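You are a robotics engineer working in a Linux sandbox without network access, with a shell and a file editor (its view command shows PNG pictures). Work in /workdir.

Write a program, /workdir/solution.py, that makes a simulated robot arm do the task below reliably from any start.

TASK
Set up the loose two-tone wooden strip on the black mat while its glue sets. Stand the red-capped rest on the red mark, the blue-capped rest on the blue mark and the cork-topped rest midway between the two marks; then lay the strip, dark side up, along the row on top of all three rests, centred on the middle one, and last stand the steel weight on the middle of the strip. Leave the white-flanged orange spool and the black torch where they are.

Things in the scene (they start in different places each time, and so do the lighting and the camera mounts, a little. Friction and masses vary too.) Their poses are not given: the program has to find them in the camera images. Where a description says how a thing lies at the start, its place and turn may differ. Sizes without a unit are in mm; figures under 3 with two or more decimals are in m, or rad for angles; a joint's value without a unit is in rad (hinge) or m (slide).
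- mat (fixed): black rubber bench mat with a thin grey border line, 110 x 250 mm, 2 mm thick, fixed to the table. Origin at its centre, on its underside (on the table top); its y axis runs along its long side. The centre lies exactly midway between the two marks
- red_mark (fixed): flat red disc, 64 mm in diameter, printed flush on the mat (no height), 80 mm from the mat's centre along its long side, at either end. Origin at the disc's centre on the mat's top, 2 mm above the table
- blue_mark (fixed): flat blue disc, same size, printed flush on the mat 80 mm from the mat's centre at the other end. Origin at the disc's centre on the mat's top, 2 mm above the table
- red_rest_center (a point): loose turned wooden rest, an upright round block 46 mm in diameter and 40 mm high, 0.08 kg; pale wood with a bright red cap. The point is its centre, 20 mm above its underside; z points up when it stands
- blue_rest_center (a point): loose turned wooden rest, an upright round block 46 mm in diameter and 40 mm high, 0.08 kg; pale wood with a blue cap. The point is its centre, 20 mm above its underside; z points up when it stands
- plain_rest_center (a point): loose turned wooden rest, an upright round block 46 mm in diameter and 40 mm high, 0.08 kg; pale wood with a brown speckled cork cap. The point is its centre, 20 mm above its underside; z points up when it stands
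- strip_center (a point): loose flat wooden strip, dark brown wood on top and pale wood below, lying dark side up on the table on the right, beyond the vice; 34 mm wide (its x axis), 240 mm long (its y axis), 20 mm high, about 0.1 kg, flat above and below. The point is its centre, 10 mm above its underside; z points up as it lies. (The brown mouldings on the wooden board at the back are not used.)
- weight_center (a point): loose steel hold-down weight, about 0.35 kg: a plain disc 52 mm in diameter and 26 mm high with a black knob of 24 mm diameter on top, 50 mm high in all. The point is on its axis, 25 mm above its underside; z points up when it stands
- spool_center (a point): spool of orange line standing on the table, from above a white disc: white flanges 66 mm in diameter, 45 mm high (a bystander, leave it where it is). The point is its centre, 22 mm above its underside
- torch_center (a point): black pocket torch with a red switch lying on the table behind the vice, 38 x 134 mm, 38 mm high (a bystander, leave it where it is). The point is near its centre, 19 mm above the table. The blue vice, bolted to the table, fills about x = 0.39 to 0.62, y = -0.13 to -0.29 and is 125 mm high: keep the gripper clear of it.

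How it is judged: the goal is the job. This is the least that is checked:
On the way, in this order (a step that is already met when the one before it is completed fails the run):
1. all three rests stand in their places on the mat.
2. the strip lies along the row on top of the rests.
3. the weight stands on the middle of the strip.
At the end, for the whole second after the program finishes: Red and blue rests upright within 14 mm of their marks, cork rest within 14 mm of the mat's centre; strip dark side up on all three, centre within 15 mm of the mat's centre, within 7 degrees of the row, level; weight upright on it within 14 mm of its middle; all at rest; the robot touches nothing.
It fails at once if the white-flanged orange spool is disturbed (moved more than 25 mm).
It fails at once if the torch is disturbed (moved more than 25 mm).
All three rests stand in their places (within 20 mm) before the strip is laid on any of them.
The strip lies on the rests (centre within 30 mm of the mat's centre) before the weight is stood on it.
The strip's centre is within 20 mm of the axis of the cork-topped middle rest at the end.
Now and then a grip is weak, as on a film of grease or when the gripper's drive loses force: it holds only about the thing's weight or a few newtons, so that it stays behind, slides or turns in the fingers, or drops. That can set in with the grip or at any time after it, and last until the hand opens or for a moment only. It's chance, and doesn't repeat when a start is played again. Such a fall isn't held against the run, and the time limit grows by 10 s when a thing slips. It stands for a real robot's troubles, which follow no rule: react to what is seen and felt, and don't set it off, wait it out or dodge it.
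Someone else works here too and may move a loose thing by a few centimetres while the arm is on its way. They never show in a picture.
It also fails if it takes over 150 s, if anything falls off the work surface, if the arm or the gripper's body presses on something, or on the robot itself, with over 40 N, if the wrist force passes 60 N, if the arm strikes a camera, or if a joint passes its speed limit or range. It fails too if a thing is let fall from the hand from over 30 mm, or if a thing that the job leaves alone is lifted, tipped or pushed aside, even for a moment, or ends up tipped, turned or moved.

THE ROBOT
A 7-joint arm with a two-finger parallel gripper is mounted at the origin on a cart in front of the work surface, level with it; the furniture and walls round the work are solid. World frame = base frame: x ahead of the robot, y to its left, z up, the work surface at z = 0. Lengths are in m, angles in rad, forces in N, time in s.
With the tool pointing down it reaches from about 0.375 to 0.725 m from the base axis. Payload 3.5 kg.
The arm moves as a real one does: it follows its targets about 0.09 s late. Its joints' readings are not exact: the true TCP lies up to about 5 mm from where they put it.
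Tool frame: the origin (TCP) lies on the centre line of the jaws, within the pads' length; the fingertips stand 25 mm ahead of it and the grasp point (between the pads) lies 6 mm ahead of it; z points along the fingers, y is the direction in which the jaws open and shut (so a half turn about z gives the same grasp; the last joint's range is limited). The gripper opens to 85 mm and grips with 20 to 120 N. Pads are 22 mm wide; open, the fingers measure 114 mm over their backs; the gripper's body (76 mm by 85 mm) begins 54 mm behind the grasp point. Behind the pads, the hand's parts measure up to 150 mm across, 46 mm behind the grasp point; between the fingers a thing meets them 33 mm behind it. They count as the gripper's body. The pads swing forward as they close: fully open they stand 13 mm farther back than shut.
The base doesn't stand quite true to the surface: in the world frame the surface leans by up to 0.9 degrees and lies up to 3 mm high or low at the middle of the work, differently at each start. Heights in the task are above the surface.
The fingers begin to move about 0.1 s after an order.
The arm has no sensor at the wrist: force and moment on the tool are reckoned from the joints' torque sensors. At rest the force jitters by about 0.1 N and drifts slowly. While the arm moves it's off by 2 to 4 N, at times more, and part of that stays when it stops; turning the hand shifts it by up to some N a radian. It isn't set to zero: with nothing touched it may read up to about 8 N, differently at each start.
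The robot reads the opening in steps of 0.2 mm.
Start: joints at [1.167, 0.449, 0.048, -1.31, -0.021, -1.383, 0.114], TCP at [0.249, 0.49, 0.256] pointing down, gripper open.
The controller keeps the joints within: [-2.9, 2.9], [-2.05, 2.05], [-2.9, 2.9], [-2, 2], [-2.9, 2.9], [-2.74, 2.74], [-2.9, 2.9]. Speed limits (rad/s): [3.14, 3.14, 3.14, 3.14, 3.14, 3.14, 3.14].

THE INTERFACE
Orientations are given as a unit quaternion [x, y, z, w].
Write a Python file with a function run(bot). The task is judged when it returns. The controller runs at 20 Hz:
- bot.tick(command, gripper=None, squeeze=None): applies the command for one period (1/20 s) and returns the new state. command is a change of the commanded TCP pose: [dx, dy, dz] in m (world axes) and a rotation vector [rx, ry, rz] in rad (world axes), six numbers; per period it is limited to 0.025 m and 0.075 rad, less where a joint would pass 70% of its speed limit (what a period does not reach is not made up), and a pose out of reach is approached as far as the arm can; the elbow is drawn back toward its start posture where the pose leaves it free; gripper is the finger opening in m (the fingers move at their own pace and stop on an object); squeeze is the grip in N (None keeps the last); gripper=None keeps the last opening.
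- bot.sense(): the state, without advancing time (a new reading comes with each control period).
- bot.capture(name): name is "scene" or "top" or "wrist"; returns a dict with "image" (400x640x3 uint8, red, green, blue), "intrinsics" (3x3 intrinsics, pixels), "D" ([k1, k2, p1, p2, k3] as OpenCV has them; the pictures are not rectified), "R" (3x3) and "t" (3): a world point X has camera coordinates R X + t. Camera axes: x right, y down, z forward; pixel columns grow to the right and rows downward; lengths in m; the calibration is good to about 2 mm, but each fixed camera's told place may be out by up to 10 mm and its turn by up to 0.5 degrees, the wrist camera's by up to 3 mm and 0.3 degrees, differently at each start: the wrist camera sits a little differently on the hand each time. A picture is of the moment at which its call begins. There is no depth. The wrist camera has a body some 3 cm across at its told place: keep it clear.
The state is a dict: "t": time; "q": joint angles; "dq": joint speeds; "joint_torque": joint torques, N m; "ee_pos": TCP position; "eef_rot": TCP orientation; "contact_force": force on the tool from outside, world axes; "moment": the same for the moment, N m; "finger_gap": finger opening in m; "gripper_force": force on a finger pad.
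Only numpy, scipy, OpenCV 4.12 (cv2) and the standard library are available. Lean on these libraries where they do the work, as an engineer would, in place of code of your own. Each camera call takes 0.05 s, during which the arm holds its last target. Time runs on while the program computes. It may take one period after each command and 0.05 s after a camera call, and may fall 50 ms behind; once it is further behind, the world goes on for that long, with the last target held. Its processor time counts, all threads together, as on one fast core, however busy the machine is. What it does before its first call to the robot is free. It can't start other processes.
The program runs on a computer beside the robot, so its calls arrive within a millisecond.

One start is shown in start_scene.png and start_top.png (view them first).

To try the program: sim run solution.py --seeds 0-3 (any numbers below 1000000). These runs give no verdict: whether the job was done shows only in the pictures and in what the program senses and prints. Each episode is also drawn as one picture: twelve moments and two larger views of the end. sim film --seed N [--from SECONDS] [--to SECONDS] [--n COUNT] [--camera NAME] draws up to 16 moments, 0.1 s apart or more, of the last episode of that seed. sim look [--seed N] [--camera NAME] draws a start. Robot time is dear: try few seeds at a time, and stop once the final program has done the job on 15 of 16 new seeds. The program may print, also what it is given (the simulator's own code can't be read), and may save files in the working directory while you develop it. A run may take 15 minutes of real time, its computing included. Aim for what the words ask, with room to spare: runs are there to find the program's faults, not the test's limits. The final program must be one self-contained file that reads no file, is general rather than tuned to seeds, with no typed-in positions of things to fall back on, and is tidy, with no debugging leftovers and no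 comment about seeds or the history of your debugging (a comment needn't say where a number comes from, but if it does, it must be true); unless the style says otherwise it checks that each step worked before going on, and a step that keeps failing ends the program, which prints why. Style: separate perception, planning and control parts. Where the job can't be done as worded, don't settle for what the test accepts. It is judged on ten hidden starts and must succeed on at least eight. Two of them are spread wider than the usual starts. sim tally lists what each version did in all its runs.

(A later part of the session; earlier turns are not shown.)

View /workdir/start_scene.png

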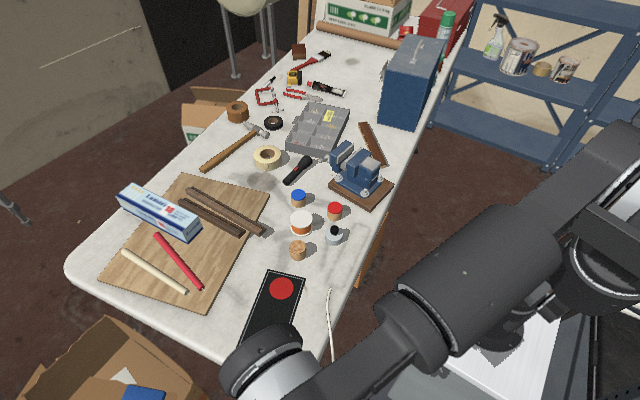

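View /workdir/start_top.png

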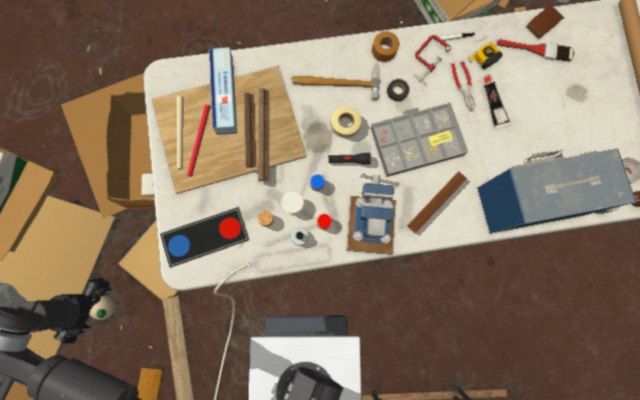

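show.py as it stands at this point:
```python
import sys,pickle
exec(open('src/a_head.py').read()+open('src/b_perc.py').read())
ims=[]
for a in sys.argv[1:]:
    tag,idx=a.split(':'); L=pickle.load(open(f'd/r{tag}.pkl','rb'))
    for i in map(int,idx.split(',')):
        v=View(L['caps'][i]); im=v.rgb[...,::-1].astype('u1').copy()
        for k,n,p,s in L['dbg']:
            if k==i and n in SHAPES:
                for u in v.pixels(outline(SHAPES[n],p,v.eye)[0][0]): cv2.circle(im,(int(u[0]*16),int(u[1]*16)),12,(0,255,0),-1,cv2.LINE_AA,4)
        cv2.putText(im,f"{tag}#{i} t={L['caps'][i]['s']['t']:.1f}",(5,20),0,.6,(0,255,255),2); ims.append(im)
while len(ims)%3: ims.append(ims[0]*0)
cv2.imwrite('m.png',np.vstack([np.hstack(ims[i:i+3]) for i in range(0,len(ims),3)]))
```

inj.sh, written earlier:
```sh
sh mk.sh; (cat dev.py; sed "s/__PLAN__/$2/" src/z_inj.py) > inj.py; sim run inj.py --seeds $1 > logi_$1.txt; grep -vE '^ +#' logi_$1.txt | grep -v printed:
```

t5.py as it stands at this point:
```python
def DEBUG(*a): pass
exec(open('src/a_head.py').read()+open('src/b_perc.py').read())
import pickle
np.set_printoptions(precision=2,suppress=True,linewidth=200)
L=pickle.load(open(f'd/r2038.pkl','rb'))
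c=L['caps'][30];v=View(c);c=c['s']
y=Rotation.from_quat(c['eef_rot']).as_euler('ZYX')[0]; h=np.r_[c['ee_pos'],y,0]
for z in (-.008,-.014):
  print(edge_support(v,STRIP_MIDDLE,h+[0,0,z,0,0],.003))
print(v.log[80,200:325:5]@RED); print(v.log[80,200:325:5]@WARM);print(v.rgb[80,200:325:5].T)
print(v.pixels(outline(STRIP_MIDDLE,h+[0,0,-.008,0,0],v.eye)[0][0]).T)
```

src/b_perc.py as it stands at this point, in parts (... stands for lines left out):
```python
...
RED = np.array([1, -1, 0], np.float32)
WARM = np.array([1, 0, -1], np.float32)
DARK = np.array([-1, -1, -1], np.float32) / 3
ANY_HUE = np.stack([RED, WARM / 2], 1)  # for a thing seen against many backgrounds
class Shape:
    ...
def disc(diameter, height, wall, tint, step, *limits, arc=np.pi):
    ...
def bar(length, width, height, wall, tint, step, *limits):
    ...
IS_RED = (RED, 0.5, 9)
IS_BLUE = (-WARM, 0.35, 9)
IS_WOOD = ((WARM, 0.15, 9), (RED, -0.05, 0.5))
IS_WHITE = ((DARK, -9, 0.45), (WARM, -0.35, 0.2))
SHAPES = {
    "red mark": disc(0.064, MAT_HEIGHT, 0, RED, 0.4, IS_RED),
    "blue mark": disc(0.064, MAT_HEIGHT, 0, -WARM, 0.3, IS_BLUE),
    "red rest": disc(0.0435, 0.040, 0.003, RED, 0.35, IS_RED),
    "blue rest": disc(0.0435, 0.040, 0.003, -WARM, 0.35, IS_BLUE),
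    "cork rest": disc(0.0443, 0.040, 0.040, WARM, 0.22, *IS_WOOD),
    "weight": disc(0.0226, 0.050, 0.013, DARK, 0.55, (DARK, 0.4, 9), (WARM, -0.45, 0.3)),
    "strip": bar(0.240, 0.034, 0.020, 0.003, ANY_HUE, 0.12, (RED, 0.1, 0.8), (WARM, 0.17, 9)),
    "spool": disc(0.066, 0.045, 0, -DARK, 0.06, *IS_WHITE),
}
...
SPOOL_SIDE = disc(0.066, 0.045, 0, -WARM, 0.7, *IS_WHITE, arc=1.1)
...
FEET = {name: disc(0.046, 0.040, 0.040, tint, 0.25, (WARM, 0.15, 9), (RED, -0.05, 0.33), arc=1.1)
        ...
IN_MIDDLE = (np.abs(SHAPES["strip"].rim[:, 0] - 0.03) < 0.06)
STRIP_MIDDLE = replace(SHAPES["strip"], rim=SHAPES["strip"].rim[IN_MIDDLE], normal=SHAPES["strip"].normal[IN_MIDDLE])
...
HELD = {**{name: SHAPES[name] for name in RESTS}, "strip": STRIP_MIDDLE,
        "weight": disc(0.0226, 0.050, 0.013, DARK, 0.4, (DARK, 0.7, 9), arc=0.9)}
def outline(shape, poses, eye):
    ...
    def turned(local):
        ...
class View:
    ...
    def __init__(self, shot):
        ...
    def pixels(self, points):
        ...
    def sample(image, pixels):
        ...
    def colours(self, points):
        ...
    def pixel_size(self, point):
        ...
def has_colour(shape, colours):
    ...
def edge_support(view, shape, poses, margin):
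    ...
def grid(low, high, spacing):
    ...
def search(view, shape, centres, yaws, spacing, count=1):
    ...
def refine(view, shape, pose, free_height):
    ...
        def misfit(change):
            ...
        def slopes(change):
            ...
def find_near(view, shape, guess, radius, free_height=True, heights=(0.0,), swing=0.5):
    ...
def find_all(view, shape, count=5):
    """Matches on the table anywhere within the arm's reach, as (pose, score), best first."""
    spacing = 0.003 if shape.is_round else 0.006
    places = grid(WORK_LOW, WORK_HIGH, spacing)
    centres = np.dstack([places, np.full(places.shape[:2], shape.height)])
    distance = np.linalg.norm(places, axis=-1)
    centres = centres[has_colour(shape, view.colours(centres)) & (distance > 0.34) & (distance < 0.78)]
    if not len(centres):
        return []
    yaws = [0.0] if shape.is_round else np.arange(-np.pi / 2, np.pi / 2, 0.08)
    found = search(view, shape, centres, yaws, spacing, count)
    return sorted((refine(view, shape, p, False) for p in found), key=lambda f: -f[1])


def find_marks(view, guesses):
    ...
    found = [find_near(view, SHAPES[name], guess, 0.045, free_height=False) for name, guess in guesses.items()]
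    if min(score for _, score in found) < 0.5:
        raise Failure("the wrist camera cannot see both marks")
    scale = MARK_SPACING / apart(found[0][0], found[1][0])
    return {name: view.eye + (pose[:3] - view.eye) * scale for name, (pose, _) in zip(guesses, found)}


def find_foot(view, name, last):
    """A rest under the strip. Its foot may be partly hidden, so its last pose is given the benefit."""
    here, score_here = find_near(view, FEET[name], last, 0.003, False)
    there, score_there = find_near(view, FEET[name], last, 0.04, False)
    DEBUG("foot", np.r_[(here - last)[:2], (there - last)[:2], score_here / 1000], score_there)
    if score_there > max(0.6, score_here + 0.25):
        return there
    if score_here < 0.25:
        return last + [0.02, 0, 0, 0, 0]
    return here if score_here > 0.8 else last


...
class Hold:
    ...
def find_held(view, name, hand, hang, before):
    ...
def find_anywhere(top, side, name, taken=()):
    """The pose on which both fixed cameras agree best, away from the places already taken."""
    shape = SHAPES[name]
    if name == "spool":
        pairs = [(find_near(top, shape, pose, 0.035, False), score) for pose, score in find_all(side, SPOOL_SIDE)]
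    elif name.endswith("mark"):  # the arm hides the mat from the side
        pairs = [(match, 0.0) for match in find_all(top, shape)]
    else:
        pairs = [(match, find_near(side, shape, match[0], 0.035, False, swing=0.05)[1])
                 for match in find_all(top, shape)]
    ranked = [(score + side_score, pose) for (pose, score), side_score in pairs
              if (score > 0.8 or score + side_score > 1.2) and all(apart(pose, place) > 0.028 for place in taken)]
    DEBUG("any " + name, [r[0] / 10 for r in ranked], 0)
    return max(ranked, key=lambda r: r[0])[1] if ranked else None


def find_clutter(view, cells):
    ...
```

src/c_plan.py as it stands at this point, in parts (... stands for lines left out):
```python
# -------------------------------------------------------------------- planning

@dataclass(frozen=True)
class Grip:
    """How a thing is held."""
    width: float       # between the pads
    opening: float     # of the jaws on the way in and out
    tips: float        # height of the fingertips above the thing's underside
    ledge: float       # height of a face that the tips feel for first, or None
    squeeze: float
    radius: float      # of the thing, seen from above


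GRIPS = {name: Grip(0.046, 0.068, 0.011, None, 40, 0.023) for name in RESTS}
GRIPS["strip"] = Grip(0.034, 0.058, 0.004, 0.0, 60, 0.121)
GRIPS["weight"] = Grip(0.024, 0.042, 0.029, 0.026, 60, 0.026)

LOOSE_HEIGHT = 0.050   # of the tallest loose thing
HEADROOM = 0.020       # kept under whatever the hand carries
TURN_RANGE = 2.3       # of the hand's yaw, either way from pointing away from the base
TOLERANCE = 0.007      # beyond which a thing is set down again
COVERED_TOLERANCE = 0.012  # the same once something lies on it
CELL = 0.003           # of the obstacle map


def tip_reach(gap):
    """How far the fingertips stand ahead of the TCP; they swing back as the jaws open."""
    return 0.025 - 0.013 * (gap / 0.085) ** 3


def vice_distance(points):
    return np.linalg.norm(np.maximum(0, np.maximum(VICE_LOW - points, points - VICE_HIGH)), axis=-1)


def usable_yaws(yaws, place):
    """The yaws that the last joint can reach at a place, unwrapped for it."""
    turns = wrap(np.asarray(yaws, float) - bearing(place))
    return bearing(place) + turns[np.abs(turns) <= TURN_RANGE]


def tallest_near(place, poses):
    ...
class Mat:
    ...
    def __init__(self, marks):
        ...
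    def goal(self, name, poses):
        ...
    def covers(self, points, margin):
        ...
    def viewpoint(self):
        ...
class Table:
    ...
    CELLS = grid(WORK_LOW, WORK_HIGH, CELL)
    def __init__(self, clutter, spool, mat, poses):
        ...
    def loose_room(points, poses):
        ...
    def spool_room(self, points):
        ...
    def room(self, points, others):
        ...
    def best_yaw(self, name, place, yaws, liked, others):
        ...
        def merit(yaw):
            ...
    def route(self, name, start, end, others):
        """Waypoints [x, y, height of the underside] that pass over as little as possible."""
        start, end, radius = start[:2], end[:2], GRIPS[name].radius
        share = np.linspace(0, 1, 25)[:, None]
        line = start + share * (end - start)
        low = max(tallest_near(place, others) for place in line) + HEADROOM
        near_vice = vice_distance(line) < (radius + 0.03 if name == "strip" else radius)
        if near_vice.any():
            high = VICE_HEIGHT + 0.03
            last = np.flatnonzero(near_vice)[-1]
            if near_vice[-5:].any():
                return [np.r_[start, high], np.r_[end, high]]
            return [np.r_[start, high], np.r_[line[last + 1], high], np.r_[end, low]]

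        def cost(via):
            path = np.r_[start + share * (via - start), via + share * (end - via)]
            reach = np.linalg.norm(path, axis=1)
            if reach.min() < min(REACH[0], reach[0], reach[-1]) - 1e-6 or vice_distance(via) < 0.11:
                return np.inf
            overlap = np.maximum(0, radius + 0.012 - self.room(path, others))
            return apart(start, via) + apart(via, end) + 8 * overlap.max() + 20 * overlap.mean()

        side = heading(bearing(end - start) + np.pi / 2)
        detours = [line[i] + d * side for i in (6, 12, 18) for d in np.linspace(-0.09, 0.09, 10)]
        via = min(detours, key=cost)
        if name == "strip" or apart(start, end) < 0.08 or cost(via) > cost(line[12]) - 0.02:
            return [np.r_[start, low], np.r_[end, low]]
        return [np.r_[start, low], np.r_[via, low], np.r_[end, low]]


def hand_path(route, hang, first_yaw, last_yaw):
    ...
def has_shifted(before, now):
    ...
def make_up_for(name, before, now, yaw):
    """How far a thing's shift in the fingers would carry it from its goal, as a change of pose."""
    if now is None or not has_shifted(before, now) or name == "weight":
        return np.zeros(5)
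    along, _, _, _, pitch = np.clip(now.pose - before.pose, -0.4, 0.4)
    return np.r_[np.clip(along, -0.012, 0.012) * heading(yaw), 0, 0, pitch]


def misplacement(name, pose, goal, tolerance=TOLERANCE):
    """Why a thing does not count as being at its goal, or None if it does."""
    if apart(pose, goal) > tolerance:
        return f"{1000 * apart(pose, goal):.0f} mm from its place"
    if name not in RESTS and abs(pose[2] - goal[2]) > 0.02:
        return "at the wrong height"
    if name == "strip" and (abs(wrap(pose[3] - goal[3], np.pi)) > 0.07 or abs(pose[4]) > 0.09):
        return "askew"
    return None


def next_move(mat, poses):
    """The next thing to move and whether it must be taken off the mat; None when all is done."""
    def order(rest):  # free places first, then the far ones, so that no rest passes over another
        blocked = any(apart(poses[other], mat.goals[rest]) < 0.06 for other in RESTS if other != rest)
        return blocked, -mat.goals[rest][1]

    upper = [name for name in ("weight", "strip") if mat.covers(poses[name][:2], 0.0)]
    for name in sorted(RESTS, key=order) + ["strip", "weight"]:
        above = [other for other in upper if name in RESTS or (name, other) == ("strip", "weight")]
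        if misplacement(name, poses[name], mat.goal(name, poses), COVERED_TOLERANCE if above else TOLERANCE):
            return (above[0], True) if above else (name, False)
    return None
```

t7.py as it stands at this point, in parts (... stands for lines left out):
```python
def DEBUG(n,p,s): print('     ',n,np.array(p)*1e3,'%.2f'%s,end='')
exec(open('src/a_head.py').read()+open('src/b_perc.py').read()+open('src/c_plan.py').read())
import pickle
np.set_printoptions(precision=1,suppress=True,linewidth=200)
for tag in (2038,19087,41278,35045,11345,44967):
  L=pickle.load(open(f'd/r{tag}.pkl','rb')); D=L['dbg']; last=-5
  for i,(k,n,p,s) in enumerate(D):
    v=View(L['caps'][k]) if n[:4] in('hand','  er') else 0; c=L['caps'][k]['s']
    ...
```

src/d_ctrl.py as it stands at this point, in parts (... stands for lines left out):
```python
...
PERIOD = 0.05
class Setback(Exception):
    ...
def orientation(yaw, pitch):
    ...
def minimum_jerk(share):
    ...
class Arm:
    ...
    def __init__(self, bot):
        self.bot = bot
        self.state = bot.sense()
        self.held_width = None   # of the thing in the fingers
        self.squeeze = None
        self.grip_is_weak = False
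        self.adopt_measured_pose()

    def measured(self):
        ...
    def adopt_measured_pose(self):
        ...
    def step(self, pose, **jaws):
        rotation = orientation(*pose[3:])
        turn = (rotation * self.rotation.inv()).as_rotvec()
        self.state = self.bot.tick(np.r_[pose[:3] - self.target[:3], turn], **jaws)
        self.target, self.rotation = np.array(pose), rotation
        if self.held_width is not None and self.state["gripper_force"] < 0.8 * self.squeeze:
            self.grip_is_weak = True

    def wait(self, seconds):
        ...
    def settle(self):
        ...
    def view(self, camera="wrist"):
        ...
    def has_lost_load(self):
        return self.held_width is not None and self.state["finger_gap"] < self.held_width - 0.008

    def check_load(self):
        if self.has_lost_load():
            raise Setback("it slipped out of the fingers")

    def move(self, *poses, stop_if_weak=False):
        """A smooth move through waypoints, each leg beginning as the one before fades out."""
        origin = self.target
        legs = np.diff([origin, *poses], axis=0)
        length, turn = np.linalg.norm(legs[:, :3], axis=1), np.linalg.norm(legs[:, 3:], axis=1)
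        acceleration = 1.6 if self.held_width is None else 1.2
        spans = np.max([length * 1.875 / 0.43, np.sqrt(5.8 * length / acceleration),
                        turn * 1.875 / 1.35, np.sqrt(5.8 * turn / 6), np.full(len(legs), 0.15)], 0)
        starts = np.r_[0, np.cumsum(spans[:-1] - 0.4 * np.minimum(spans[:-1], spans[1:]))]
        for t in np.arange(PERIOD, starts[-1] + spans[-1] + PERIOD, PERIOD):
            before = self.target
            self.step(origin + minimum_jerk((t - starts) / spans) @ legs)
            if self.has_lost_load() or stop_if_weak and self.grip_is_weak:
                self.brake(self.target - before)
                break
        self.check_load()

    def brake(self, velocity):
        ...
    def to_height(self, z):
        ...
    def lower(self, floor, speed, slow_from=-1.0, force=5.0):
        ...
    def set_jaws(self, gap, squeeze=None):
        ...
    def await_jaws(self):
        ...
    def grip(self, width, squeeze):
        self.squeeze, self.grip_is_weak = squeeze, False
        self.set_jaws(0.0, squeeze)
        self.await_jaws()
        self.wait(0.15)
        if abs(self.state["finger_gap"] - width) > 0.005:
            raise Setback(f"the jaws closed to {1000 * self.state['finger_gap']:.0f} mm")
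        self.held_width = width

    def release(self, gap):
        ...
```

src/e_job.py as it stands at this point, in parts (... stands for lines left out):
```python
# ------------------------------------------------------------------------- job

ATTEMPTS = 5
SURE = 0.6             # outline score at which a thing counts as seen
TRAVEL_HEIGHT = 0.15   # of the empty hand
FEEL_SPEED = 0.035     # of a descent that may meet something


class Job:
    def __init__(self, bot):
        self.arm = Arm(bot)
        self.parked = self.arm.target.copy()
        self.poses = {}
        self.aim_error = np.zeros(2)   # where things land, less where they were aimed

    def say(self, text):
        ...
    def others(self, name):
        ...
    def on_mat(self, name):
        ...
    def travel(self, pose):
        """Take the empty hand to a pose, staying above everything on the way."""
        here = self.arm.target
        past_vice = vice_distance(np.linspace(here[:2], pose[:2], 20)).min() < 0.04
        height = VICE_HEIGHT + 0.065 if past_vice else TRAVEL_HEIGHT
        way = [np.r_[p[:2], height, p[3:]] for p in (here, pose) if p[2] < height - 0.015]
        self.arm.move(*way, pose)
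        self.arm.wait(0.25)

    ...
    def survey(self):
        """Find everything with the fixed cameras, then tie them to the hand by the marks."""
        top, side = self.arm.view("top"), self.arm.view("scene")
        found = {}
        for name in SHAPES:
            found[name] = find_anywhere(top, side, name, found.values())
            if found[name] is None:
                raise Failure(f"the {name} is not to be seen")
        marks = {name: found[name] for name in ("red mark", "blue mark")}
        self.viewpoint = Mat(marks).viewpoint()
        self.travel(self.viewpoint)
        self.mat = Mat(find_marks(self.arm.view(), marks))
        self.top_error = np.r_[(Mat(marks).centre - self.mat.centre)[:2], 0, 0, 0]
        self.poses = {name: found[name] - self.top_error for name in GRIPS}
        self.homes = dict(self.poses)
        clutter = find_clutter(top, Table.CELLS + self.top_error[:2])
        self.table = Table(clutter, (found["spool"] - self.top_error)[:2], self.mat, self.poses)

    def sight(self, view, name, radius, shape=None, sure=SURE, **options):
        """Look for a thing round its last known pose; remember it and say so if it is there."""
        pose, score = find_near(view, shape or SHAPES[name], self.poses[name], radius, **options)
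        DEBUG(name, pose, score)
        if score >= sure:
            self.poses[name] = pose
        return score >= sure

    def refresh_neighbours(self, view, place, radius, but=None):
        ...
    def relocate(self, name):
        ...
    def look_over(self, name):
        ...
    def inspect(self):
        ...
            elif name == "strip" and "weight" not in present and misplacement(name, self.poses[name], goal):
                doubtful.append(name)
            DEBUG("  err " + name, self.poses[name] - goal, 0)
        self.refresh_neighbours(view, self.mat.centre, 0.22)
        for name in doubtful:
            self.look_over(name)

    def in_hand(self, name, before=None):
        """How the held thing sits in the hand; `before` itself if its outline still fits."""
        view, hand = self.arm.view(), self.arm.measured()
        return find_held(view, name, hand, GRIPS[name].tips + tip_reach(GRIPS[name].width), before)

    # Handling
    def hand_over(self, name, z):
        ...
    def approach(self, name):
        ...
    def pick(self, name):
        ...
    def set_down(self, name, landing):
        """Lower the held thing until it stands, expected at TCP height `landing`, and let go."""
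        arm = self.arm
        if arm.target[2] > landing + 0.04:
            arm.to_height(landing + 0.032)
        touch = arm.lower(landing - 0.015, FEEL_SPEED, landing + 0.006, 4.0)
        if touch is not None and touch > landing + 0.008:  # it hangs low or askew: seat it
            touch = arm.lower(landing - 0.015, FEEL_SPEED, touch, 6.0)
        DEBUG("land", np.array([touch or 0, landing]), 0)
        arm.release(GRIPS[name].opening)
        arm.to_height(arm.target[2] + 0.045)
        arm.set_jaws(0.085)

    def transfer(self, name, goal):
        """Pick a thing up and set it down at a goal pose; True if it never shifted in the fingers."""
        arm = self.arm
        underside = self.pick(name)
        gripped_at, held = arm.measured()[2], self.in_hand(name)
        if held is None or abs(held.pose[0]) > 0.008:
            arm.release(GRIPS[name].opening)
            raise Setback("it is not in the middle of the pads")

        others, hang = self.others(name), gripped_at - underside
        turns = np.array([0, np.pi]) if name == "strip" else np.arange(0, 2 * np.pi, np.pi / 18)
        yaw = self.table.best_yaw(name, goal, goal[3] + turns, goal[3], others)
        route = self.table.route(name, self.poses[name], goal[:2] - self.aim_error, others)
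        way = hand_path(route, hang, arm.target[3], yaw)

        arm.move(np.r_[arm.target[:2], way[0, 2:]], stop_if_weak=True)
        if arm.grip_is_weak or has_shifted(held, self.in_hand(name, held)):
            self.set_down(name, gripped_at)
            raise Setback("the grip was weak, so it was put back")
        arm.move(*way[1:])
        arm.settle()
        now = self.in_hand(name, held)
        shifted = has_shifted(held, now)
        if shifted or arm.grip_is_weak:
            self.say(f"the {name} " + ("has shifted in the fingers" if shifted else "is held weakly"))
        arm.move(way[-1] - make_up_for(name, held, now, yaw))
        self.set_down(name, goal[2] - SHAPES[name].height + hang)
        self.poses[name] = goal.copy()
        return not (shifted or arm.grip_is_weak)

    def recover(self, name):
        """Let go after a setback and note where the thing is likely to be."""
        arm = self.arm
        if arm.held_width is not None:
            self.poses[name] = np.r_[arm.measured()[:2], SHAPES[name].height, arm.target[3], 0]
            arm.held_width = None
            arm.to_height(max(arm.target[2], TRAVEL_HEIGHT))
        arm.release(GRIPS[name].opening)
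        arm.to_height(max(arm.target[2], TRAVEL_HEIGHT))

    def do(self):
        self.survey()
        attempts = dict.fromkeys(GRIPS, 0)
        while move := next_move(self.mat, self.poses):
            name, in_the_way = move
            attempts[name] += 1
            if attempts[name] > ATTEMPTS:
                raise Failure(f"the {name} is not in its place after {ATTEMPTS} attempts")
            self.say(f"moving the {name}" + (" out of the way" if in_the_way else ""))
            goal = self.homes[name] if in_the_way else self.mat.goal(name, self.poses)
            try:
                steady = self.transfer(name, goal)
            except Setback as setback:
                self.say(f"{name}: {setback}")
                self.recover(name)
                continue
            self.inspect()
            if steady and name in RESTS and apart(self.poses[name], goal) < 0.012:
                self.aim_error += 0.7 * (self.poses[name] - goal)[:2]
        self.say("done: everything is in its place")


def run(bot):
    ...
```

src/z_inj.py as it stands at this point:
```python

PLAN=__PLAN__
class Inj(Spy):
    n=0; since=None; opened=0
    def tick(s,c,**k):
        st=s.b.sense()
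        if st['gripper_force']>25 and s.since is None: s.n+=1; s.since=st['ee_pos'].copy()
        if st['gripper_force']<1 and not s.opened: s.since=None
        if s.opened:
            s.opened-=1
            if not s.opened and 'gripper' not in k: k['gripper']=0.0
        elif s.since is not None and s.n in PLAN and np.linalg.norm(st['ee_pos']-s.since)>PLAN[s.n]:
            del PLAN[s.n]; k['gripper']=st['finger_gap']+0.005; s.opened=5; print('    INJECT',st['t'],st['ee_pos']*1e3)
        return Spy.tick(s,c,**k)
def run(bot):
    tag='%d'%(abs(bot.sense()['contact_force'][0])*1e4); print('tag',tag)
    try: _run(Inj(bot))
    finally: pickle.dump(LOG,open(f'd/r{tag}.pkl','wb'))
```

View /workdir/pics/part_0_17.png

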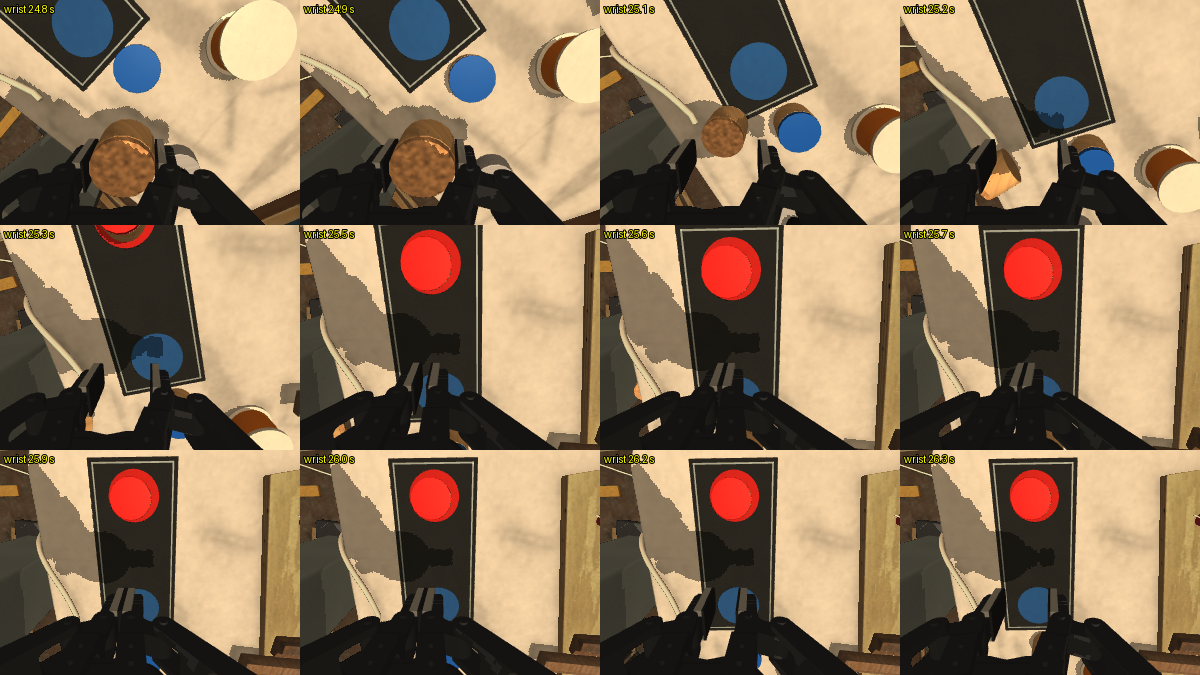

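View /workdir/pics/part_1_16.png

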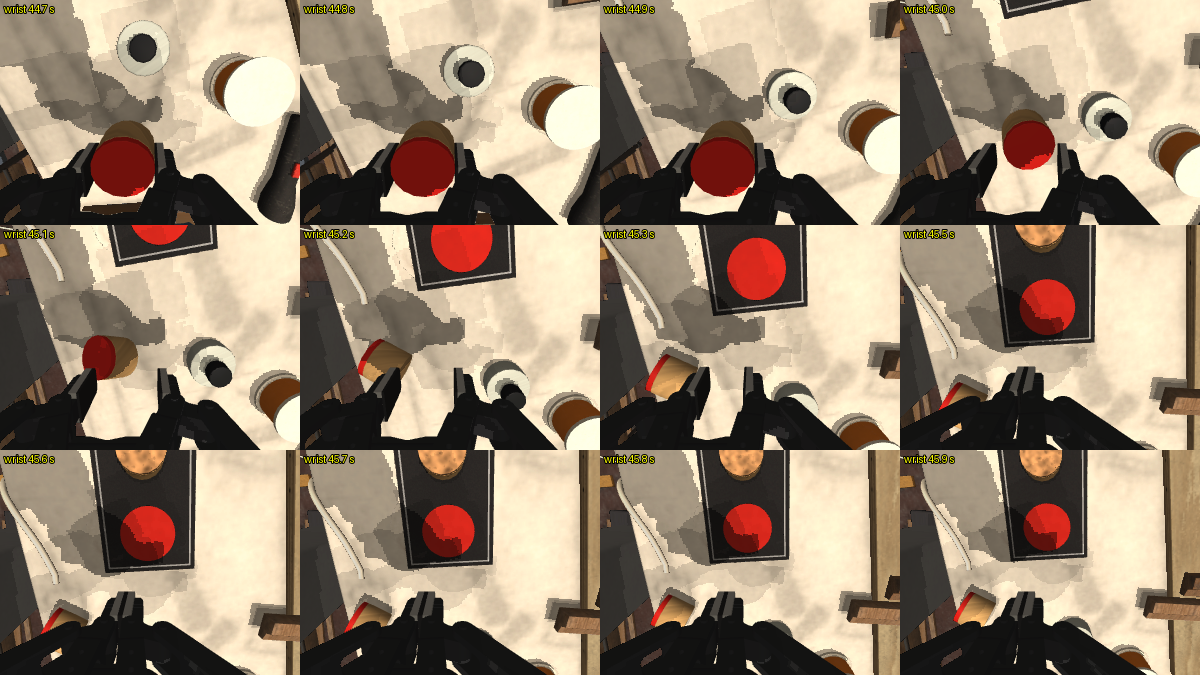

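```bash
cd /workdir; cat > src/z_drop.py <<'E'

def DEBUG(*a): pass
def run(bot):
    J=Job(bot); J.survey(); arm=J.arm
    spot=np.array([.50,.05]); 
    cells=Table.CELLS.reshape(-1,2); ok=(np.linalg.norm(cells,axis=1)<.62)&(cells[:,0]>.44)&(cells[:,1]>-.05)
    conds=[(.058,.12),(.058,.2),(.058,.12),(.04,.2)]*5; k=0
    for name in ('blue rest','red rest','cork rest'):
        while arm.state['t']<135:
            h,v=conds[k]; k+=1
            u=J.pick(name); hang=arm.measured()[2]-u
            room=np.where(ok&~J.mat.covers(cells,.03),J.table.room(cells,J.others(name)),0); spot=cells[room.argmax()]
            d=heading(k*2.0); arm.to_height(.07+hang)
            arm.move(np.r_[spot-d*v*.45,u+h+hang,arm.target[3:]]); arm.held_width=None
            for i in range(14):
                arm.step(arm.target+np.r_[d*v*.05*min(1,(i+1)/4),0,0,0],**({'gripper':.05} if i==6 else {}))
            arm.brake(np.r_[d*v*.05,0,0,0]); arm.set_jaws(.085)
            J.poses[name]=np.r_[spot,.04,0,0]; J.travel(np.r_[spot,.155,arm.target[3:]])
            up=J.sight(arm.view(),name,.06,sure=.9); print(name,h,v,'upright' if up else 'TIPPED',round(room.max(),3))
            if not up: J.poses.pop(name); break
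E
cat src/[a-e]_*.py src/z_drop.py > drop.py; sim run drop.py --seeds 18 | tail -30
```

```text
seed 18: ran (140.49 s, 2.39 s of it while the program computed)
  peaks (forces smoothed over 0.04 s; joint_speed as a share of its limit): {'wrist_N': 16.83, 'joint_speed': 0.35}; upsets: ['red_rest was moved 35 mm at 4.9 s']
  printed:
    blue rest 0.058 0.12 TIPPED 0.07
    red rest 0.058 0.2 upright 0.091
    red rest 0.058 0.12 upright 0.091
    red rest 0.04 0.2 upright 0.091
    red rest 0.058 0.12 upright 0.091
    red rest 0.058 0.2 upright 0.092
    red rest 0.058 0.12 upright 0.092
    red rest 0.04 0.2 upright 0.092
    red rest 0.058 0.12 upright 0.092
    red rest 0.058 0.2 upright 0.092
    red rest 0.058 0.12 upright 0.092
    red rest 0.04 0.2 upright 0.092
    red rest 0.058 0.12 upright 0.091
    red rest 0.058 0.2 TIPPED 0.091
    cork rest 0.058 0.12 upright 0.142
    cork rest 0.04 0.2 upright 0.142
    cork rest 0.058 0.12 upright 0.142
    cork rest 0.058 0.2 upright 0.142
    cork rest 0.058 0.12 TIPPED 0.142
seed 18 drawn, picture: /workdir/pics/film_45_18.png
1 run
```

```bash
cd /workdir; grep -h 'foot' log_10-15.txt logi_1*.txt | awk '{print $NF}' | sort | head -5 | xargs; python3 - <<'E'
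def rep(s,a,b):
    assert a in s,a
    return s.replace(a,b)
s=open('src/b_perc.py').read()
a=s.index('def find_foot'); b=s.index('@dataclass(frozen=True)\nclass Hold')
s=s[:a]+'''def foot_score(view, name, pose):
    return find_near(view, FEET[name], pose, 0.003, False)[1]


def find_foot(view, name, last, last_score):
    """A rest under the strip, or None. Its foot may be partly hidden, so it is compared with how it looked before."""
    score = foot_score(view, name, last)
    best, best_score = find_near(view, FEET[name], last, 0.04, False)
    DEBUG("foot", np.r_[(best - last)[:2], score / 10, last_score / 10], best_score)
    if best_score > 0.8 and (apart(best, last) < 0.005 or best_score > score + 0.25):
        return best
    return None if last_score > 0.6 and score < 0.35 * last_score else last


'''+s[b:]
s=rep(s,"if (score > 0.8 or score + side_score > 1.2) and all(apart(pose, place) > 0.028 for place in taken)]",
"if (score > 0.8 or score + side_score > 1.2) and all(apart(pose, place) > 0.028 for place in taken)\n              and (name == \"strip\" or vice_distance(pose[:2]) > 0)]")
open('src/b_perc.py','w').write(s)

s=open('src/c_plan.py').read()
a=s.index('def vice_distance'); b=s.index('def usable_yaws')
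open('src/a_head.py','a').write(s[a:b]); s=s[:a]+s[b:]
s=rep(s,"    squeeze: float\n","    squeeze: float\n    speed: float       # greatest while carrying it: a round thing dropped at speed topples\n")
s=rep(s,"None, 40, 0.023","None, 40, 0.2, 0.023"); s=rep(s,"0.0, 60, 0.121","0.0, 60, 0.4, 0.121"); s=rep(s,"0.026, 60, 0.026","0.026, 60, 0.2, 0.026")
s=rep(s,"HEADROOM = 0.020 ","HEADROOM = 0.012 ")
s=rep(s,'''        low = max(tallest_near(place, others) for place in line) + HEADROOM
''','''        low = max(tallest_near(place, others) for place in line) + (2 if name == "strip" else 1) * HEADROOM
''')
s=rep(s,"def next_move(mat, poses):","def next_move(mat, poses, missing):")
s=rep(s,"        if misplacement(name, poses[name], mat.goal(name, poses), COVERED_TOLERANCE if above else TOLERANCE):\n",
"        tolerance = COVERED_TOLERANCE if above else TOLERANCE\n        if name in missing or not in_place(name, poses[name], mat.goal(name, poses), tolerance):\n")
a=s.index('def misplacement'); b=s.index('def next_move')
s=s[:a]+'''def in_place(name, pose, goal, tolerance=TOLERANCE):
    askew = name == "strip" and (abs(wrap(pose[3] - goal[3], np.pi)) > 0.07 or abs(pose[4]) > 0.09)
    return apart(pose, goal) < tolerance and abs(pose[2] - goal[2]) < 0.02 and not askew


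'''+s[b:]
open('src/c_plan.py','w').write(s)

s=open('src/d_ctrl.py').read()
s=rep(s,"def move(self, *poses, stop_if_weak=False):","def move(self, *poses, speed=0.43, stop_if_weak=False):")
s=rep(s,"length * 1.875 / 0.43","length * 1.875 / speed")
s=rep(s,'''        if self.held_width is not None and self.state["gripper_force"] < 0.8 * self.squeeze:
            self.grip_is_weak = True
''','''        if self.held_width is not None:
            self.grip_is_weak |= self.state["gripper_force"] < 0.8 * self.squeeze
            if self.state["gripper_force"] > 0.5:
                self.last_held_at = self.measured()
''')
s=rep(s,"        self.grip_is_weak = False\n        self.adopt","        self.grip_is_weak = False\n        self.last_held_at = None\n        self.adopt")
s=rep(s,"        self.held_width = width\n","        self.held_width, self.last_held_at = width, self.measured()\n")
open('src/d_ctrl.py','w').write(s)

s=open('src/e_job.py').read()
s=rep(s,"SURE = 0.6             # outline score at which a thing counts as seen\n","")
s=rep(s,"        self.poses = {}\n","        self.poses = {}\n        self.foot_scores = {}          # how clearly each rest's foot showed before it was covered\n        self.missing = set()           # rests whose foot no longer shows\n")
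s=rep(s,'''        marks = {name: found[name] for name in ("red mark", "blue mark")}''','''        marks = self.marks = {name: found[name] for name in ("red mark", "blue mark")}''')
a=s.index('    def sight('); b=s.index('    def in_hand(')
s=s[:a]+'''    def sight(self, view, name, radius, shape=None, sure=None, heights=(0.0,), **options):
        """Look for a thing round its last known pose; remember it and say so if it is there."""
        guess = self.poses[name]
        pose, score = find_near(view, shape or SHAPES[name], guess, radius, heights=heights, **options)
        DEBUG(name, pose, score)
        seen = score >= (sure or (0.6 if name == "strip" else 0.7))
        if seen and name != "strip":  # a round thing at the wrong height is something else, such as a mark
            seen = np.abs(guess[2] + np.array(heights) - pose[2]).min() < 0.02
        if seen:
            self.poses[name] = pose
        return seen

    def refresh_neighbours(self, view, place, radius, but=None):
        """Update the round things that stand on the table near a place, where clearly seen."""
        for name, pose in self.others(but).items():
            if name != "strip" and apart(pose, place) < radius and not self.on_mat(name):
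                self.sight(view, name, 0.045, sure=0.9, free_height=False)

    def relocate(self, name, ruled_out):
        """Get the arm out of the way and search the whole table for a thing."""
        self.say(f"searching for the {name}")
        self.travel(self.parked)
        taken = [pose + self.top_error for pose in [*self.others(name).values(), *ruled_out]]
        taken += [pose for mark, pose in self.marks.items() if mark == name.replace("rest", "mark")]
        pose = find_anywhere(self.arm.view("top"), self.arm.view("scene"), name, taken)
        if pose is None:
            raise Failure(f"the {name} is nowhere to be seen the right way up")
        self.poses[name] = pose - self.top_error

    def look_over(self, name):
        """Measure a thing from above, searching for it if it is not where it was."""
        ruled_out = []
        for _ in range(5):
            expected = self.poses[name]
            levels = [SHAPES[name].height] + ([self.mat.goals[name][2]] if self.on_mat(name) else [])
            top = max(*levels, expected[2])
            self.travel(self.hand_over(name, top + (0.18 if name == "strip" else 0.115)))
            view = self.arm.view()
            if self.sight(view, name, 0.07, heights=np.array(levels) - expected[2]):
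                if name != "strip" or apart(expected, self.poses[name]) < 0.02:  # both ends were in the picture
                    return view
            elif len(ruled_out) < 2:
                ruled_out.append(expected)
                self.relocate(name, ruled_out)
            else:
                break
        raise Failure(f"the {name} is nowhere to be seen the right way up")

    def inspect(self):
        """Measure whatever should be on the mat."""
        self.travel(self.viewpoint)
        view = self.arm.view()
        present = [name for name in GRIPS if self.on_mat(name)]
        self.missing, doubtful = set(), []
        for name in present:
            goal = self.mat.goal(name, self.poses)
            self.poses[name] = np.r_[self.poses[name][:2], goal[2:]]
            if name in RESTS and "strip" in present:
                pose = find_foot(view, name, self.poses[name], self.foot_scores.get(name, 0.0))
                if pose is None:
                    self.missing.add(name)
                else:
                    self.poses[name] = pose
            elif not self.sight(view, name, 0.04, sure=0.4 if name == "strip" else 0.7, free_height=False, swing=0.2):
                doubtful.append(name)
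            elif name in RESTS:
                self.foot_scores[name] = foot_score(view, name, self.poses[name])
            elif name == "strip" and "weight" not in present and not in_place(name, self.poses[name], goal):
                doubtful.append(name)
            DEBUG("  err " + name, self.poses[name] - goal, 0)
        self.refresh_neighbours(view, self.mat.centre, 0.22)
        for name in doubtful:
            self.look_over(name)

'''+s[b:]
s=rep(s,"arm.move(*way[1:])","arm.move(*way[1:], speed=GRIPS[name].speed)")
s=rep(s,"np.r_[arm.measured()[:2], SHAPES[name].height, arm.target[3], 0]","np.r_[arm.last_held_at[:2], SHAPES[name].height, arm.last_held_at[3], 0]")
s=rep(s,"next_move(self.mat, self.poses)","next_move(self.mat, self.poses, self.missing)")
s=rep(s,'''        """Let go after a setback and note where the thing is likely to be."""
        arm = self.arm
        if arm.held_width is not None:
''','''        """Let go after a setback; if the thing fell, see where it lies and what it may have knocked."""
        arm = self.arm
        fell = arm.held_width is not None
        if fell:
''')
s=rep(s,'''        arm.release(GRIPS[name].opening)
        arm.to_height(max(arm.target[2], TRAVEL_HEIGHT))

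''','''        arm.release(GRIPS[name].opening)
        arm.to_height(max(arm.target[2], TRAVEL_HEIGHT))
        if fell and self.mat.covers(self.poses[name][:2], GRIPS[name].radius + 0.02):
            arm.set_jaws(0.085)
            self.inspect()

''')
open('src/e_job.py','w').write(s)
s=open('src/z_inj.py').read()
s=s.replace("s.opened=5","s.opened=2")
open('src/z_inj.py','w').write(s)
E
sh inj.sh 19 '{2:0.17,5:0.08,7:0.15}'; sh inj.sh 24 '{4:0.55,6:0.25}'
```

```text
0.71 0.71 0.80 0.81 0.81
seed 19: stopped at 65.55 s: the force at the wrist passed 60 N (65.55 s, 2.69 s of it while the program computed)
  peaks (forces smoothed over 0.04 s; joint_speed as a share of its limit): {'wrist_N': 60.09, 'joint_speed': 0.62}
    tag 21910
       4.2 s  moving the red rest
      11.9 s  red rest: the grip was weak, so it was put back
      12.7 s  moving the red rest
        INJECT 18.9333 [474.5  68.3  95.4]
      19.4 s  red rest: it slipped out of the fingers
      20.7 s  moving the red rest
      34.5 s  moving the cork rest
      49.2 s  moving the blue rest
        INJECT 56.0667 [482.7  27.2  99.1]
      56.6 s  blue rest: it slipped out of the fingers
      57.9 s  moving the blue rest
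      58.6 s  searching for the blue rest
seed 19 drawn, picture: /workdir/pics/film_46_19.png
1 run
seed 24: ran (86.5 s, 3.25 s of it while the program computed)
  peaks (forces smoothed over 0.04 s; joint_speed as a share of its limit): {'wrist_N': 22.47, 'joint_speed': 0.47}; upsets: ['red_rest was moved 35 mm at 4.7 s']
    tag 5600
       4.0 s  moving the blue rest
      17.1 s  moving the cork rest
      31.9 s  moving the red rest
      46.1 s  moving the strip
      56.5 s  strip: the grip was weak, so it was put back
      57.3 s  moving the strip
      72.4 s  moving the weight
        INJECT 80.3333 [451.3 281.9 128.9]
      81.0 s  the weight has shifted in the fingers
      84.9 s  done: everything is in its place
seed 24 drawn, picture: /workdir/pics/film_47_24.png
1 run
```

```bash
cd /workdir; grep -A22 'INJECT 56' logi_19.txt; grep -B6 -A22 'INJECT' logi_24.txt;  python3 show.py 21910:-5,-4,-2,-1 5600:-2,-1;  python3 - <<'E'
import pickle,numpy as np
np.set_printoptions(precision=1,suppress=True)
T=pickle.load(open(f'd/r21910.pkl','rb'))['ticks']
for s in T[-14:]: print(round(s['t'],2),s['ee_pos']*1e3,s['contact_force'],round(s['finger_gap']*1e3,1),round(s['gripper_force'],1))
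E
```

View /workdir/m.png

```text
        INJECT 56.0667 [482.7  27.2  99.1]
      56.6 s  blue rest: it slipped out of the fingers
      57.9 s  moving the blue rest
              #25 yaw merit [25.] 0.00
              #26 blue rest [522.7  14.8 117.8   0.    0. ] 0.17
      58.6 s  searching for the blue rest
              #28 any blue rest [125.8] 0.00
              #28 yaw merit [20.] 0.00
seed 19 drawn, picture: /workdir/pics/film_46_19.png
1 run
              #30 yaw merit [44.6] 0.00
              #31 weight [597.2  92.3  51.3   0.    0. ] 1.00
              #31 touch [51.2 50.8] 0.00
              #32 hand weight [ 1.7 -0.4 -3.7  0.   0. ] 1.00
              #32 yaw merit [17.1] 0.00
              #33 still weight [100.] 1.00
        INJECT 80.3333 [451.3 281.9 128.9]
              #34 still weight [100.] 0.33
              #34 hand weight [ 6.2 -0.9 -3.7  0.   0. ] 1.00
      81.0 s  the weight has shifted in the fingers
              #34 land [129.5 115.9] 0.00
              #35 foot [ 0.1 -0.  86.5 77.5] 0.87
              #35   err red rest [    0.5    -1.     -0.  -1806.6     0. ] 0.00
              #35 foot [  0.1   0.  100.  100. ] 1.00
              #35   err cork rest [    0.     -0.2    -0.  -1806.6     0. ] 0.00
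              #35 foot [  0.   -0.   83.2 100. ] 0.83
              #35   err blue rest [   -1.5     0.5     0.  -1806.6     0. ] 0.00
              #35 strip [ 430.2  305.6   62.5 1797.4   -0. ] 0.81
              #35   err strip [-0.   0.7 -0.  -9.2 -0. ] 0.00
              #35 weight [432.8 304.6 112.5   0.    0. ] 1.00
              #35   err weight [    2.7    -0.9     0.  -1806.6     0. ] 0.00
      84.9 s  done: everything is in its place
seed 24 drawn, picture: /workdir/pics/film_47_24.png
1 run
64.89 [ 433.6 -399.1  202.5] [-1.  -3.6  3.1] 85.0 0.0
64.94 [ 436.6 -413.4  201.7] [-1.  -1.7  3.7] 85.0 0.0
64.99 [ 439.5 -427.2  200.9] [-1.6 -1.6  3.6] 85.0 0.0
65.04 [ 442.2 -440.3  200.1] [-1.6 -1.2  2.8] 85.0 0.0
65.09 [ 444.8 -452.7  199.3] [-2.1 -3.   3.9] 85.0 0.0
65.14 [ 447.2 -464.5  198.6] [-1.6 -3.2  3.8] 85.0 0.0
65.19 [ 449.5 -475.7  198. ] [-2.1 -2.8  3.8] 85.0 0.0
65.24 [ 451.6 -486.2  197.3] [-1.9 -2.5  4.5] 85.0 0.0
65.29 [ 453.5 -496.1  196.7] [-1.6 -2.7  4.1] 85.0 0.0
65.34 [ 455.2 -505.3  196.2] [-2.  -1.3  4.4] 85.0 0.0
65.39 [ 456.7 -514.   195.7] [-2.8 -1.7  4.1] 85.0 0.0
65.44 [ 458.  -521.9  195.2] [-1.8 -2.9  4.3] 85.0 0.0
65.49 [ 458.  -524.5  195. ] [-17.8  30.7  24.7] 85.0 18.3
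65.54 [ 458.1 -525.1  195.7] [-40.2  58.1  36.5] 85.0 33.7
```

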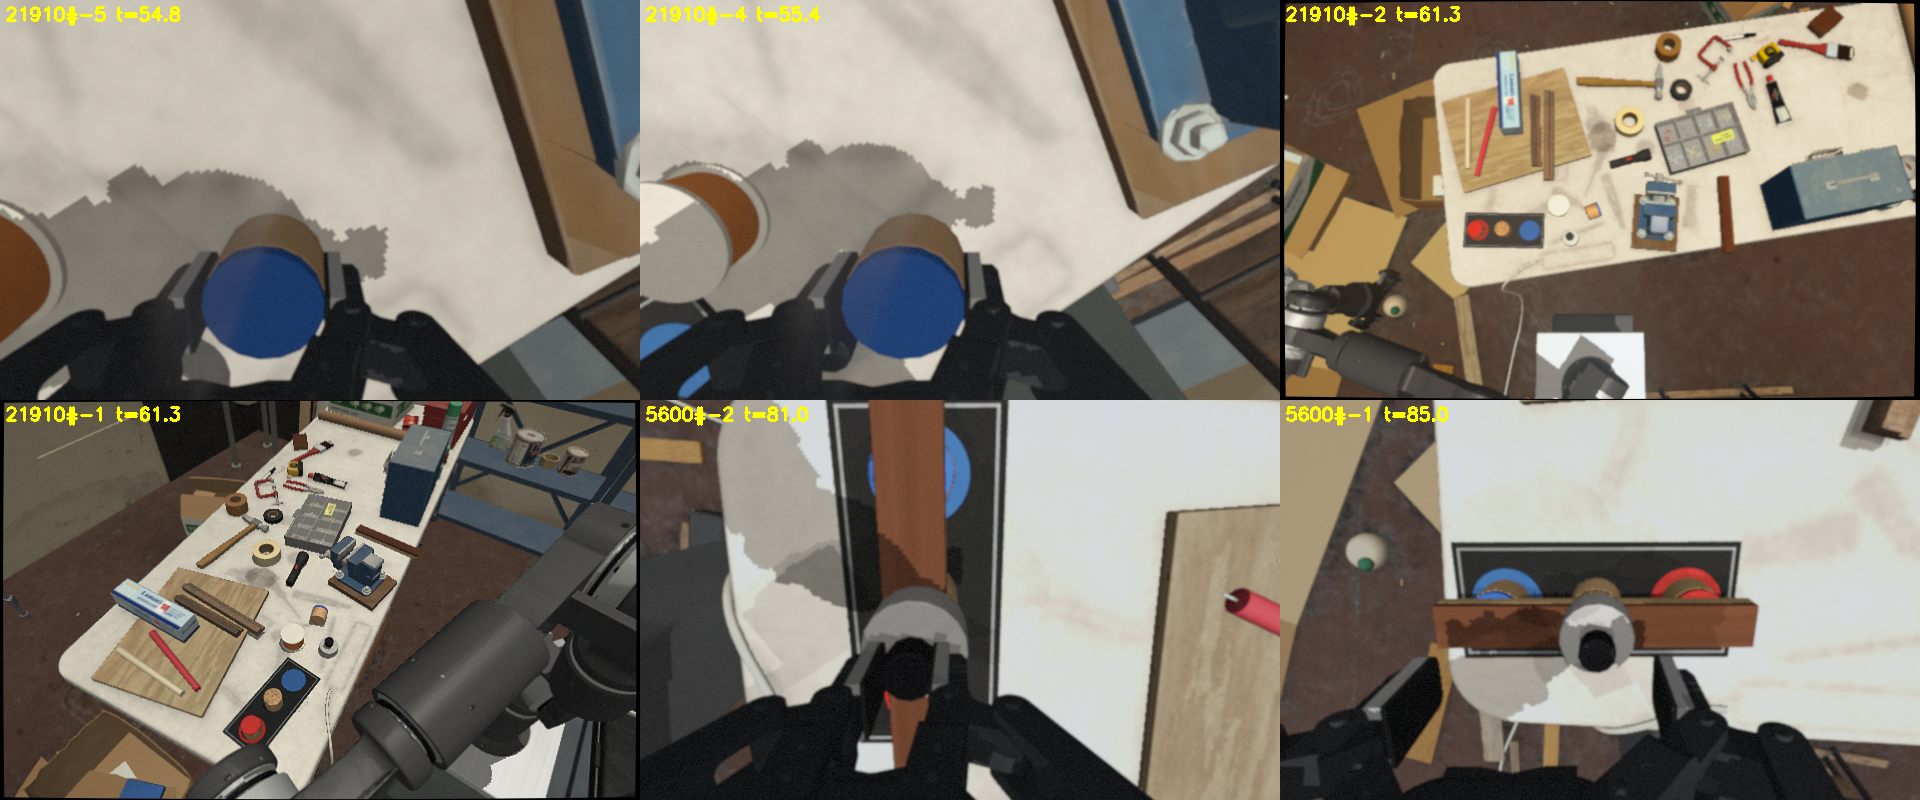

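```bash
cd /workdir; python3 - <<'E'
def rep(s,a,b):
    assert a in s,a
    return s.replace(a,b)
s=open('src/b_perc.py').read()
a=s.index('    ranked = [(score'); b=s.index('    DEBUG("any')
s=s[:a]+'''    least = 1.55 if name in GRIPS and shape.is_round else 0.85 if name.endswith("mark") else 1.15
    ranked = [(score + side_score, pose) for (pose, score), side_score in pairs
              if score + side_score > least and all(apart(pose, place) > 0.028 for place in taken)
              and (name == "strip" or vice_distance(pose[:2]) > 0)]
'''+s[b:]
s=rep(s,"    centres = centres[has_colour(shape, view.colours(centres)) & (distance > 0.34) & (distance < 0.78)]",
"    reachable = (distance > REACH[0] - 0.04) & (distance < REACH[1] + 0.06) & (places[..., 1] > RIGHT_LIMIT)\n    centres = centres[reachable & has_colour(shape, view.colours(centres))]")
open('src/b_perc.py','w').write(s)
s=open('src/a_head.py').read()
s=rep(s,"WORK_LOW,","RIGHT_LIMIT = -0.50    # the hand goes no farther in y: a tall toolbox stands beyond\nWORK_LOW,")
open('src/a_head.py','w').write(s)
s=open('src/e_job.py').read()
s=rep(s,'''        here = self.arm.target
''','''        if pose[1] < RIGHT_LIMIT:
            raise Failure("the hand would come too close to the toolbox")
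        here = self.arm.target
''')
open('src/e_job.py','w').write(s)
E
cat > src/z_inj.py <<'E'

PLAN=__PLAN__
class Inj(Spy):
    since=None; opened=0
    def tick(s,c,**k):
        st=s.b.sense(); n='w' if st['finger_gap']<.026 else 's' if st['finger_gap']<.038 else 'r'
        if st['gripper_force']>25 and s.since is None: s.since=st['ee_pos'].copy()
        if st['gripper_force']<1 and not s.opened: s.since=None
        if s.opened:
            s.opened-=1
            if not s.opened and 'gripper' not in k: k['gripper']=0.0
        elif s.since is not None and PLAN.get(n) and np.linalg.norm(st['ee_pos']-s.since)>PLAN[n][0]:
            PLAN[n].pop(0); k['gripper']=st['finger_gap']+0.005; s.opened=3; print('    INJECT',st['t'],st['ee_pos']*1e3)
        return Spy.tick(s,c,**k)
def run(bot):
    tag='%d'%(abs(bot.sense()['contact_force'][0])*1e4); print('tag',tag)
    try: _run(Inj(bot))
    finally: pickle.dump(LOG,open(f'd/r{tag}.pkl','wb'))
E
cat > t8.py <<'E'
def DEBUG(*a): pass
exec(open('src/a_head.py').read()+open('src/b_perc.py').read()+open('src/c_plan.py').read())
import pickle,glob
for f in sorted(glob.glob('s/*.pkl')):
    top,side=[View(c) for c in pickle.load(open(f,'rb'))]; K={}
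    for n in SHAPES: K[n]=find_anywhere(top,side,n,K.values())
    mat=Mat(K); P={n:K[n] for n in GRIPS}; T=Table(find_clutter(top,Table.CELLS),K['spool'][:2],mat,P); out=f
    def clr(n,p,yaws,liked):
        O={k:v for k,v in P.items() if k!=n}; y=T.best_yaw(n,p,yaws,liked,O); h=GRIPS[n].opening/2
        return 1e3*T.room(p[:2]+rotated([(x,s*(h+u)) for x in(-.012,0,.012) for u in (0,.018) for s in(-1,1)],y),O).min()
    while m:=next_move(mat,P,()):
        n=m[0]; g=mat.goal(n,P); ys=np.array([0,np.pi]) if n=='strip' else np.arange(0,6.28,np.pi/18)
        r=np.array(T.route(n,P[n],g,{k:v for k,v in P.items() if k!=n})); path=np.concatenate([np.linspace(a,b,30) for a,b in zip(r,r[1:])])[:,:2]
        out+=' | %s %3.0f %3.0f sp%3.0f'%(n[0],clr(n,P[n],P[n][3]+ys,0),clr(n,g,g[3]+ys,g[3]),1e3*T.spool_room(path).min()); P[n]=g
    print(out)
E
OMP_NUM_THREADS=1 python3 t8.py; sh inj.sh 25 "dict(s=[.03,.5],w=[.12])"; sh inj.sh 26 "dict(s=[.69],w=[.02,.2])"
```

```text
s/11345.pkl | r  29  27 sp110 | c  44  17 sp110 | b  30  16 sp 97 | s  88   6 sp 75 | w  87  -2 sp171
s/15402.pkl | b  11  41 sp 26 | c  58  47 sp206 | r  42  47 sp100 | s  84   6 sp166 | w  78  -2 sp171
s/17306.pkl | r  21  45 sp 95 | c  27  52 sp144 | b  63  52 sp166 | s  85   6 sp122 | w  35  -2 sp 79
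s/18675.pkl | r  32  58 sp101 | c  32  53 sp179 | b  34  53 sp180 | s  81   6 sp142 | w  29  -2 sp156
s/18754.pkl | b  30  66 sp212 | c  26  53 sp190 | r  93  53 sp296 | s  84   6 sp184 | w  29  -2 sp 95
s/20402.pkl | r  30  55 sp172 | c  47  53 sp137 | b  30  53 sp 65 | s  98   6 sp109 | w  37  -2 sp 42
s/21722.pkl | b  55  66 sp 23 | c  28  53 sp132 | r  27  45 sp 70 | s  77   6 sp141 | w  37  -2 sp140
s/21910.pkl | r  42  70 sp 25 | c  30  53 sp 32 | b  25  47 sp 18 | s  80   6 sp 26 | w  48  -2 sp 70
s/21925.pkl | r  46  52 sp158 | c  30  53 sp216 | b  48  53 sp100 | s  84   6 sp134 | w  63  -2 sp183
s/25251.pkl | r  23  61 sp124 | c  41  51 sp137 | b  63  41 sp185 | s  71   6 sp107 | w  67  -2 sp 83
s/26796.pkl | b  42  40 sp171 | c  30  53 sp 95 | r  48  53 sp101 | s  82   6 sp114 | w  56  -2 sp 85
s/29132.pkl | b  48  89 sp156 | c  50  27 sp 79 | r  25  52 sp151 | s  88   6 sp141 | w  19  -2 sp 56
s/29428.pkl | r  27  74 sp145 | c  36  52 sp 64 | b  43  52 sp135 | s  83   6 sp136 | w  63  -2 sp132
s/30577.pkl | b  28  32 sp 44 | c  68  47 sp 95 | r  85  53 sp212 | s  76   6 sp 46 | w  26  -2 sp 56
s/33053.pkl | b  21  27 sp250 | c  29  38 sp223 | r  42  53 sp206 | s  69   6 sp158 | w  71  -2 sp146
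s/35045.pkl | r  30  27 sp111 | c  24  50 sp141 | b  43  53 sp225 | s  87   6 sp172 | w  59  -2 sp286
s/36404.pkl | b  25  45 sp207 | c  29  51 sp158 | r  81  53 sp208 | s  71   6 sp121 | w  26  -2 sp 74
s/41278.pkl | r  32  35 sp 71 | c   4  53 sp 45 | b  56  53 sp142 | s  94   6 sp144 | w  48  -2 sp 94
s/42196.pkl | r  30  73 sp 20 | c  29  53 sp 63 | b  52  53 sp 76 | s  74   6 sp 76 | w  76  -2 sp126
s/44967.pkl | b  26  28 sp 75 | c  90  45 sp257 | r  35  53 sp153 | s  80   6 sp 86 | w  50  -2 sp 94
s/5600.pkl | b  27  35 sp224 | c  34  53 sp170 | r  57  53 sp 86 | s  81   6 sp122 | w  27  -2 sp 89
s/5835.pkl | b  30  17 sp174 | c  30  18 sp130 | r 103  28 sp212 | s  86   6 sp104 | w  55  -2 sp100
s/7049.pkl | b  26  65 sp 66 | c  47  53 sp163 | r  26  53 sp 71 | s  80   6 sp111 | w  32  -2 sp135
s/82.pkl | r  26  79 sp150 | c  25  53 sp154 | b  41  49 sp 68 | s  88   6 sp147 | w  64  -2 sp 75
seed 25: ran (91.82 s, 5.47 s of it while the program computed)
  peaks (forces smoothed over 0.04 s; joint_speed as a share of its limit): {'wrist_N': 20.22, 'joint_speed': 0.52}
    tag 15402
       4.2 s  moving the blue rest
      20.8 s  moving the cork rest
      34.3 s  moving the red rest
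      47.8 s  moving the strip
        INJECT 56.625 [ 503.9 -397.2   73.3]
      57.0 s  strip: it slipped out of the fingers
      58.0 s  moving the strip
        INJECT 66.725 [417.8 101.9 160.4]
      67.3 s  strip: it slipped out of the fingers
      71.0 s  moving the strip
      73.2 s  searching for the strip
      81.1 s  strip: the fingers did not land beside it
      81.9 s  moving the strip
      85.3 s  strip: the fingers did not land beside it
      86.2 s  moving the strip
      89.7 s  strip: the fingers did not land beside it
    stopped: the strip is not in its place after 5 attempts
seed 25 drawn, picture: /workdir/pics/film_48_25.png
1 run
seed 26: ran (96.41 s, 3.21 s of it while the program computed)
  peaks (forces smoothed over 0.04 s; joint_speed as a share of its limit): {'wrist_N': 17.53, 'joint_speed': 0.68}
    tag 18675
       3.8 s  moving the red rest
      11.5 s  red rest: the grip was weak, so it was put back
      12.3 s  moving the red rest
      25.7 s  moving the cork rest
      40.8 s  moving the blue rest
      54.7 s  moving the strip
      73.1 s  moving the weight
        INJECT 78.9667 [493.3  99.   70.7]
      79.3 s  weight: it slipped out of the fingers
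      81.6 s  moving the weight
      94.9 s  done: everything is in its place
seed 26 drawn, picture: /workdir/pics/film_49_26.png
1 run
```

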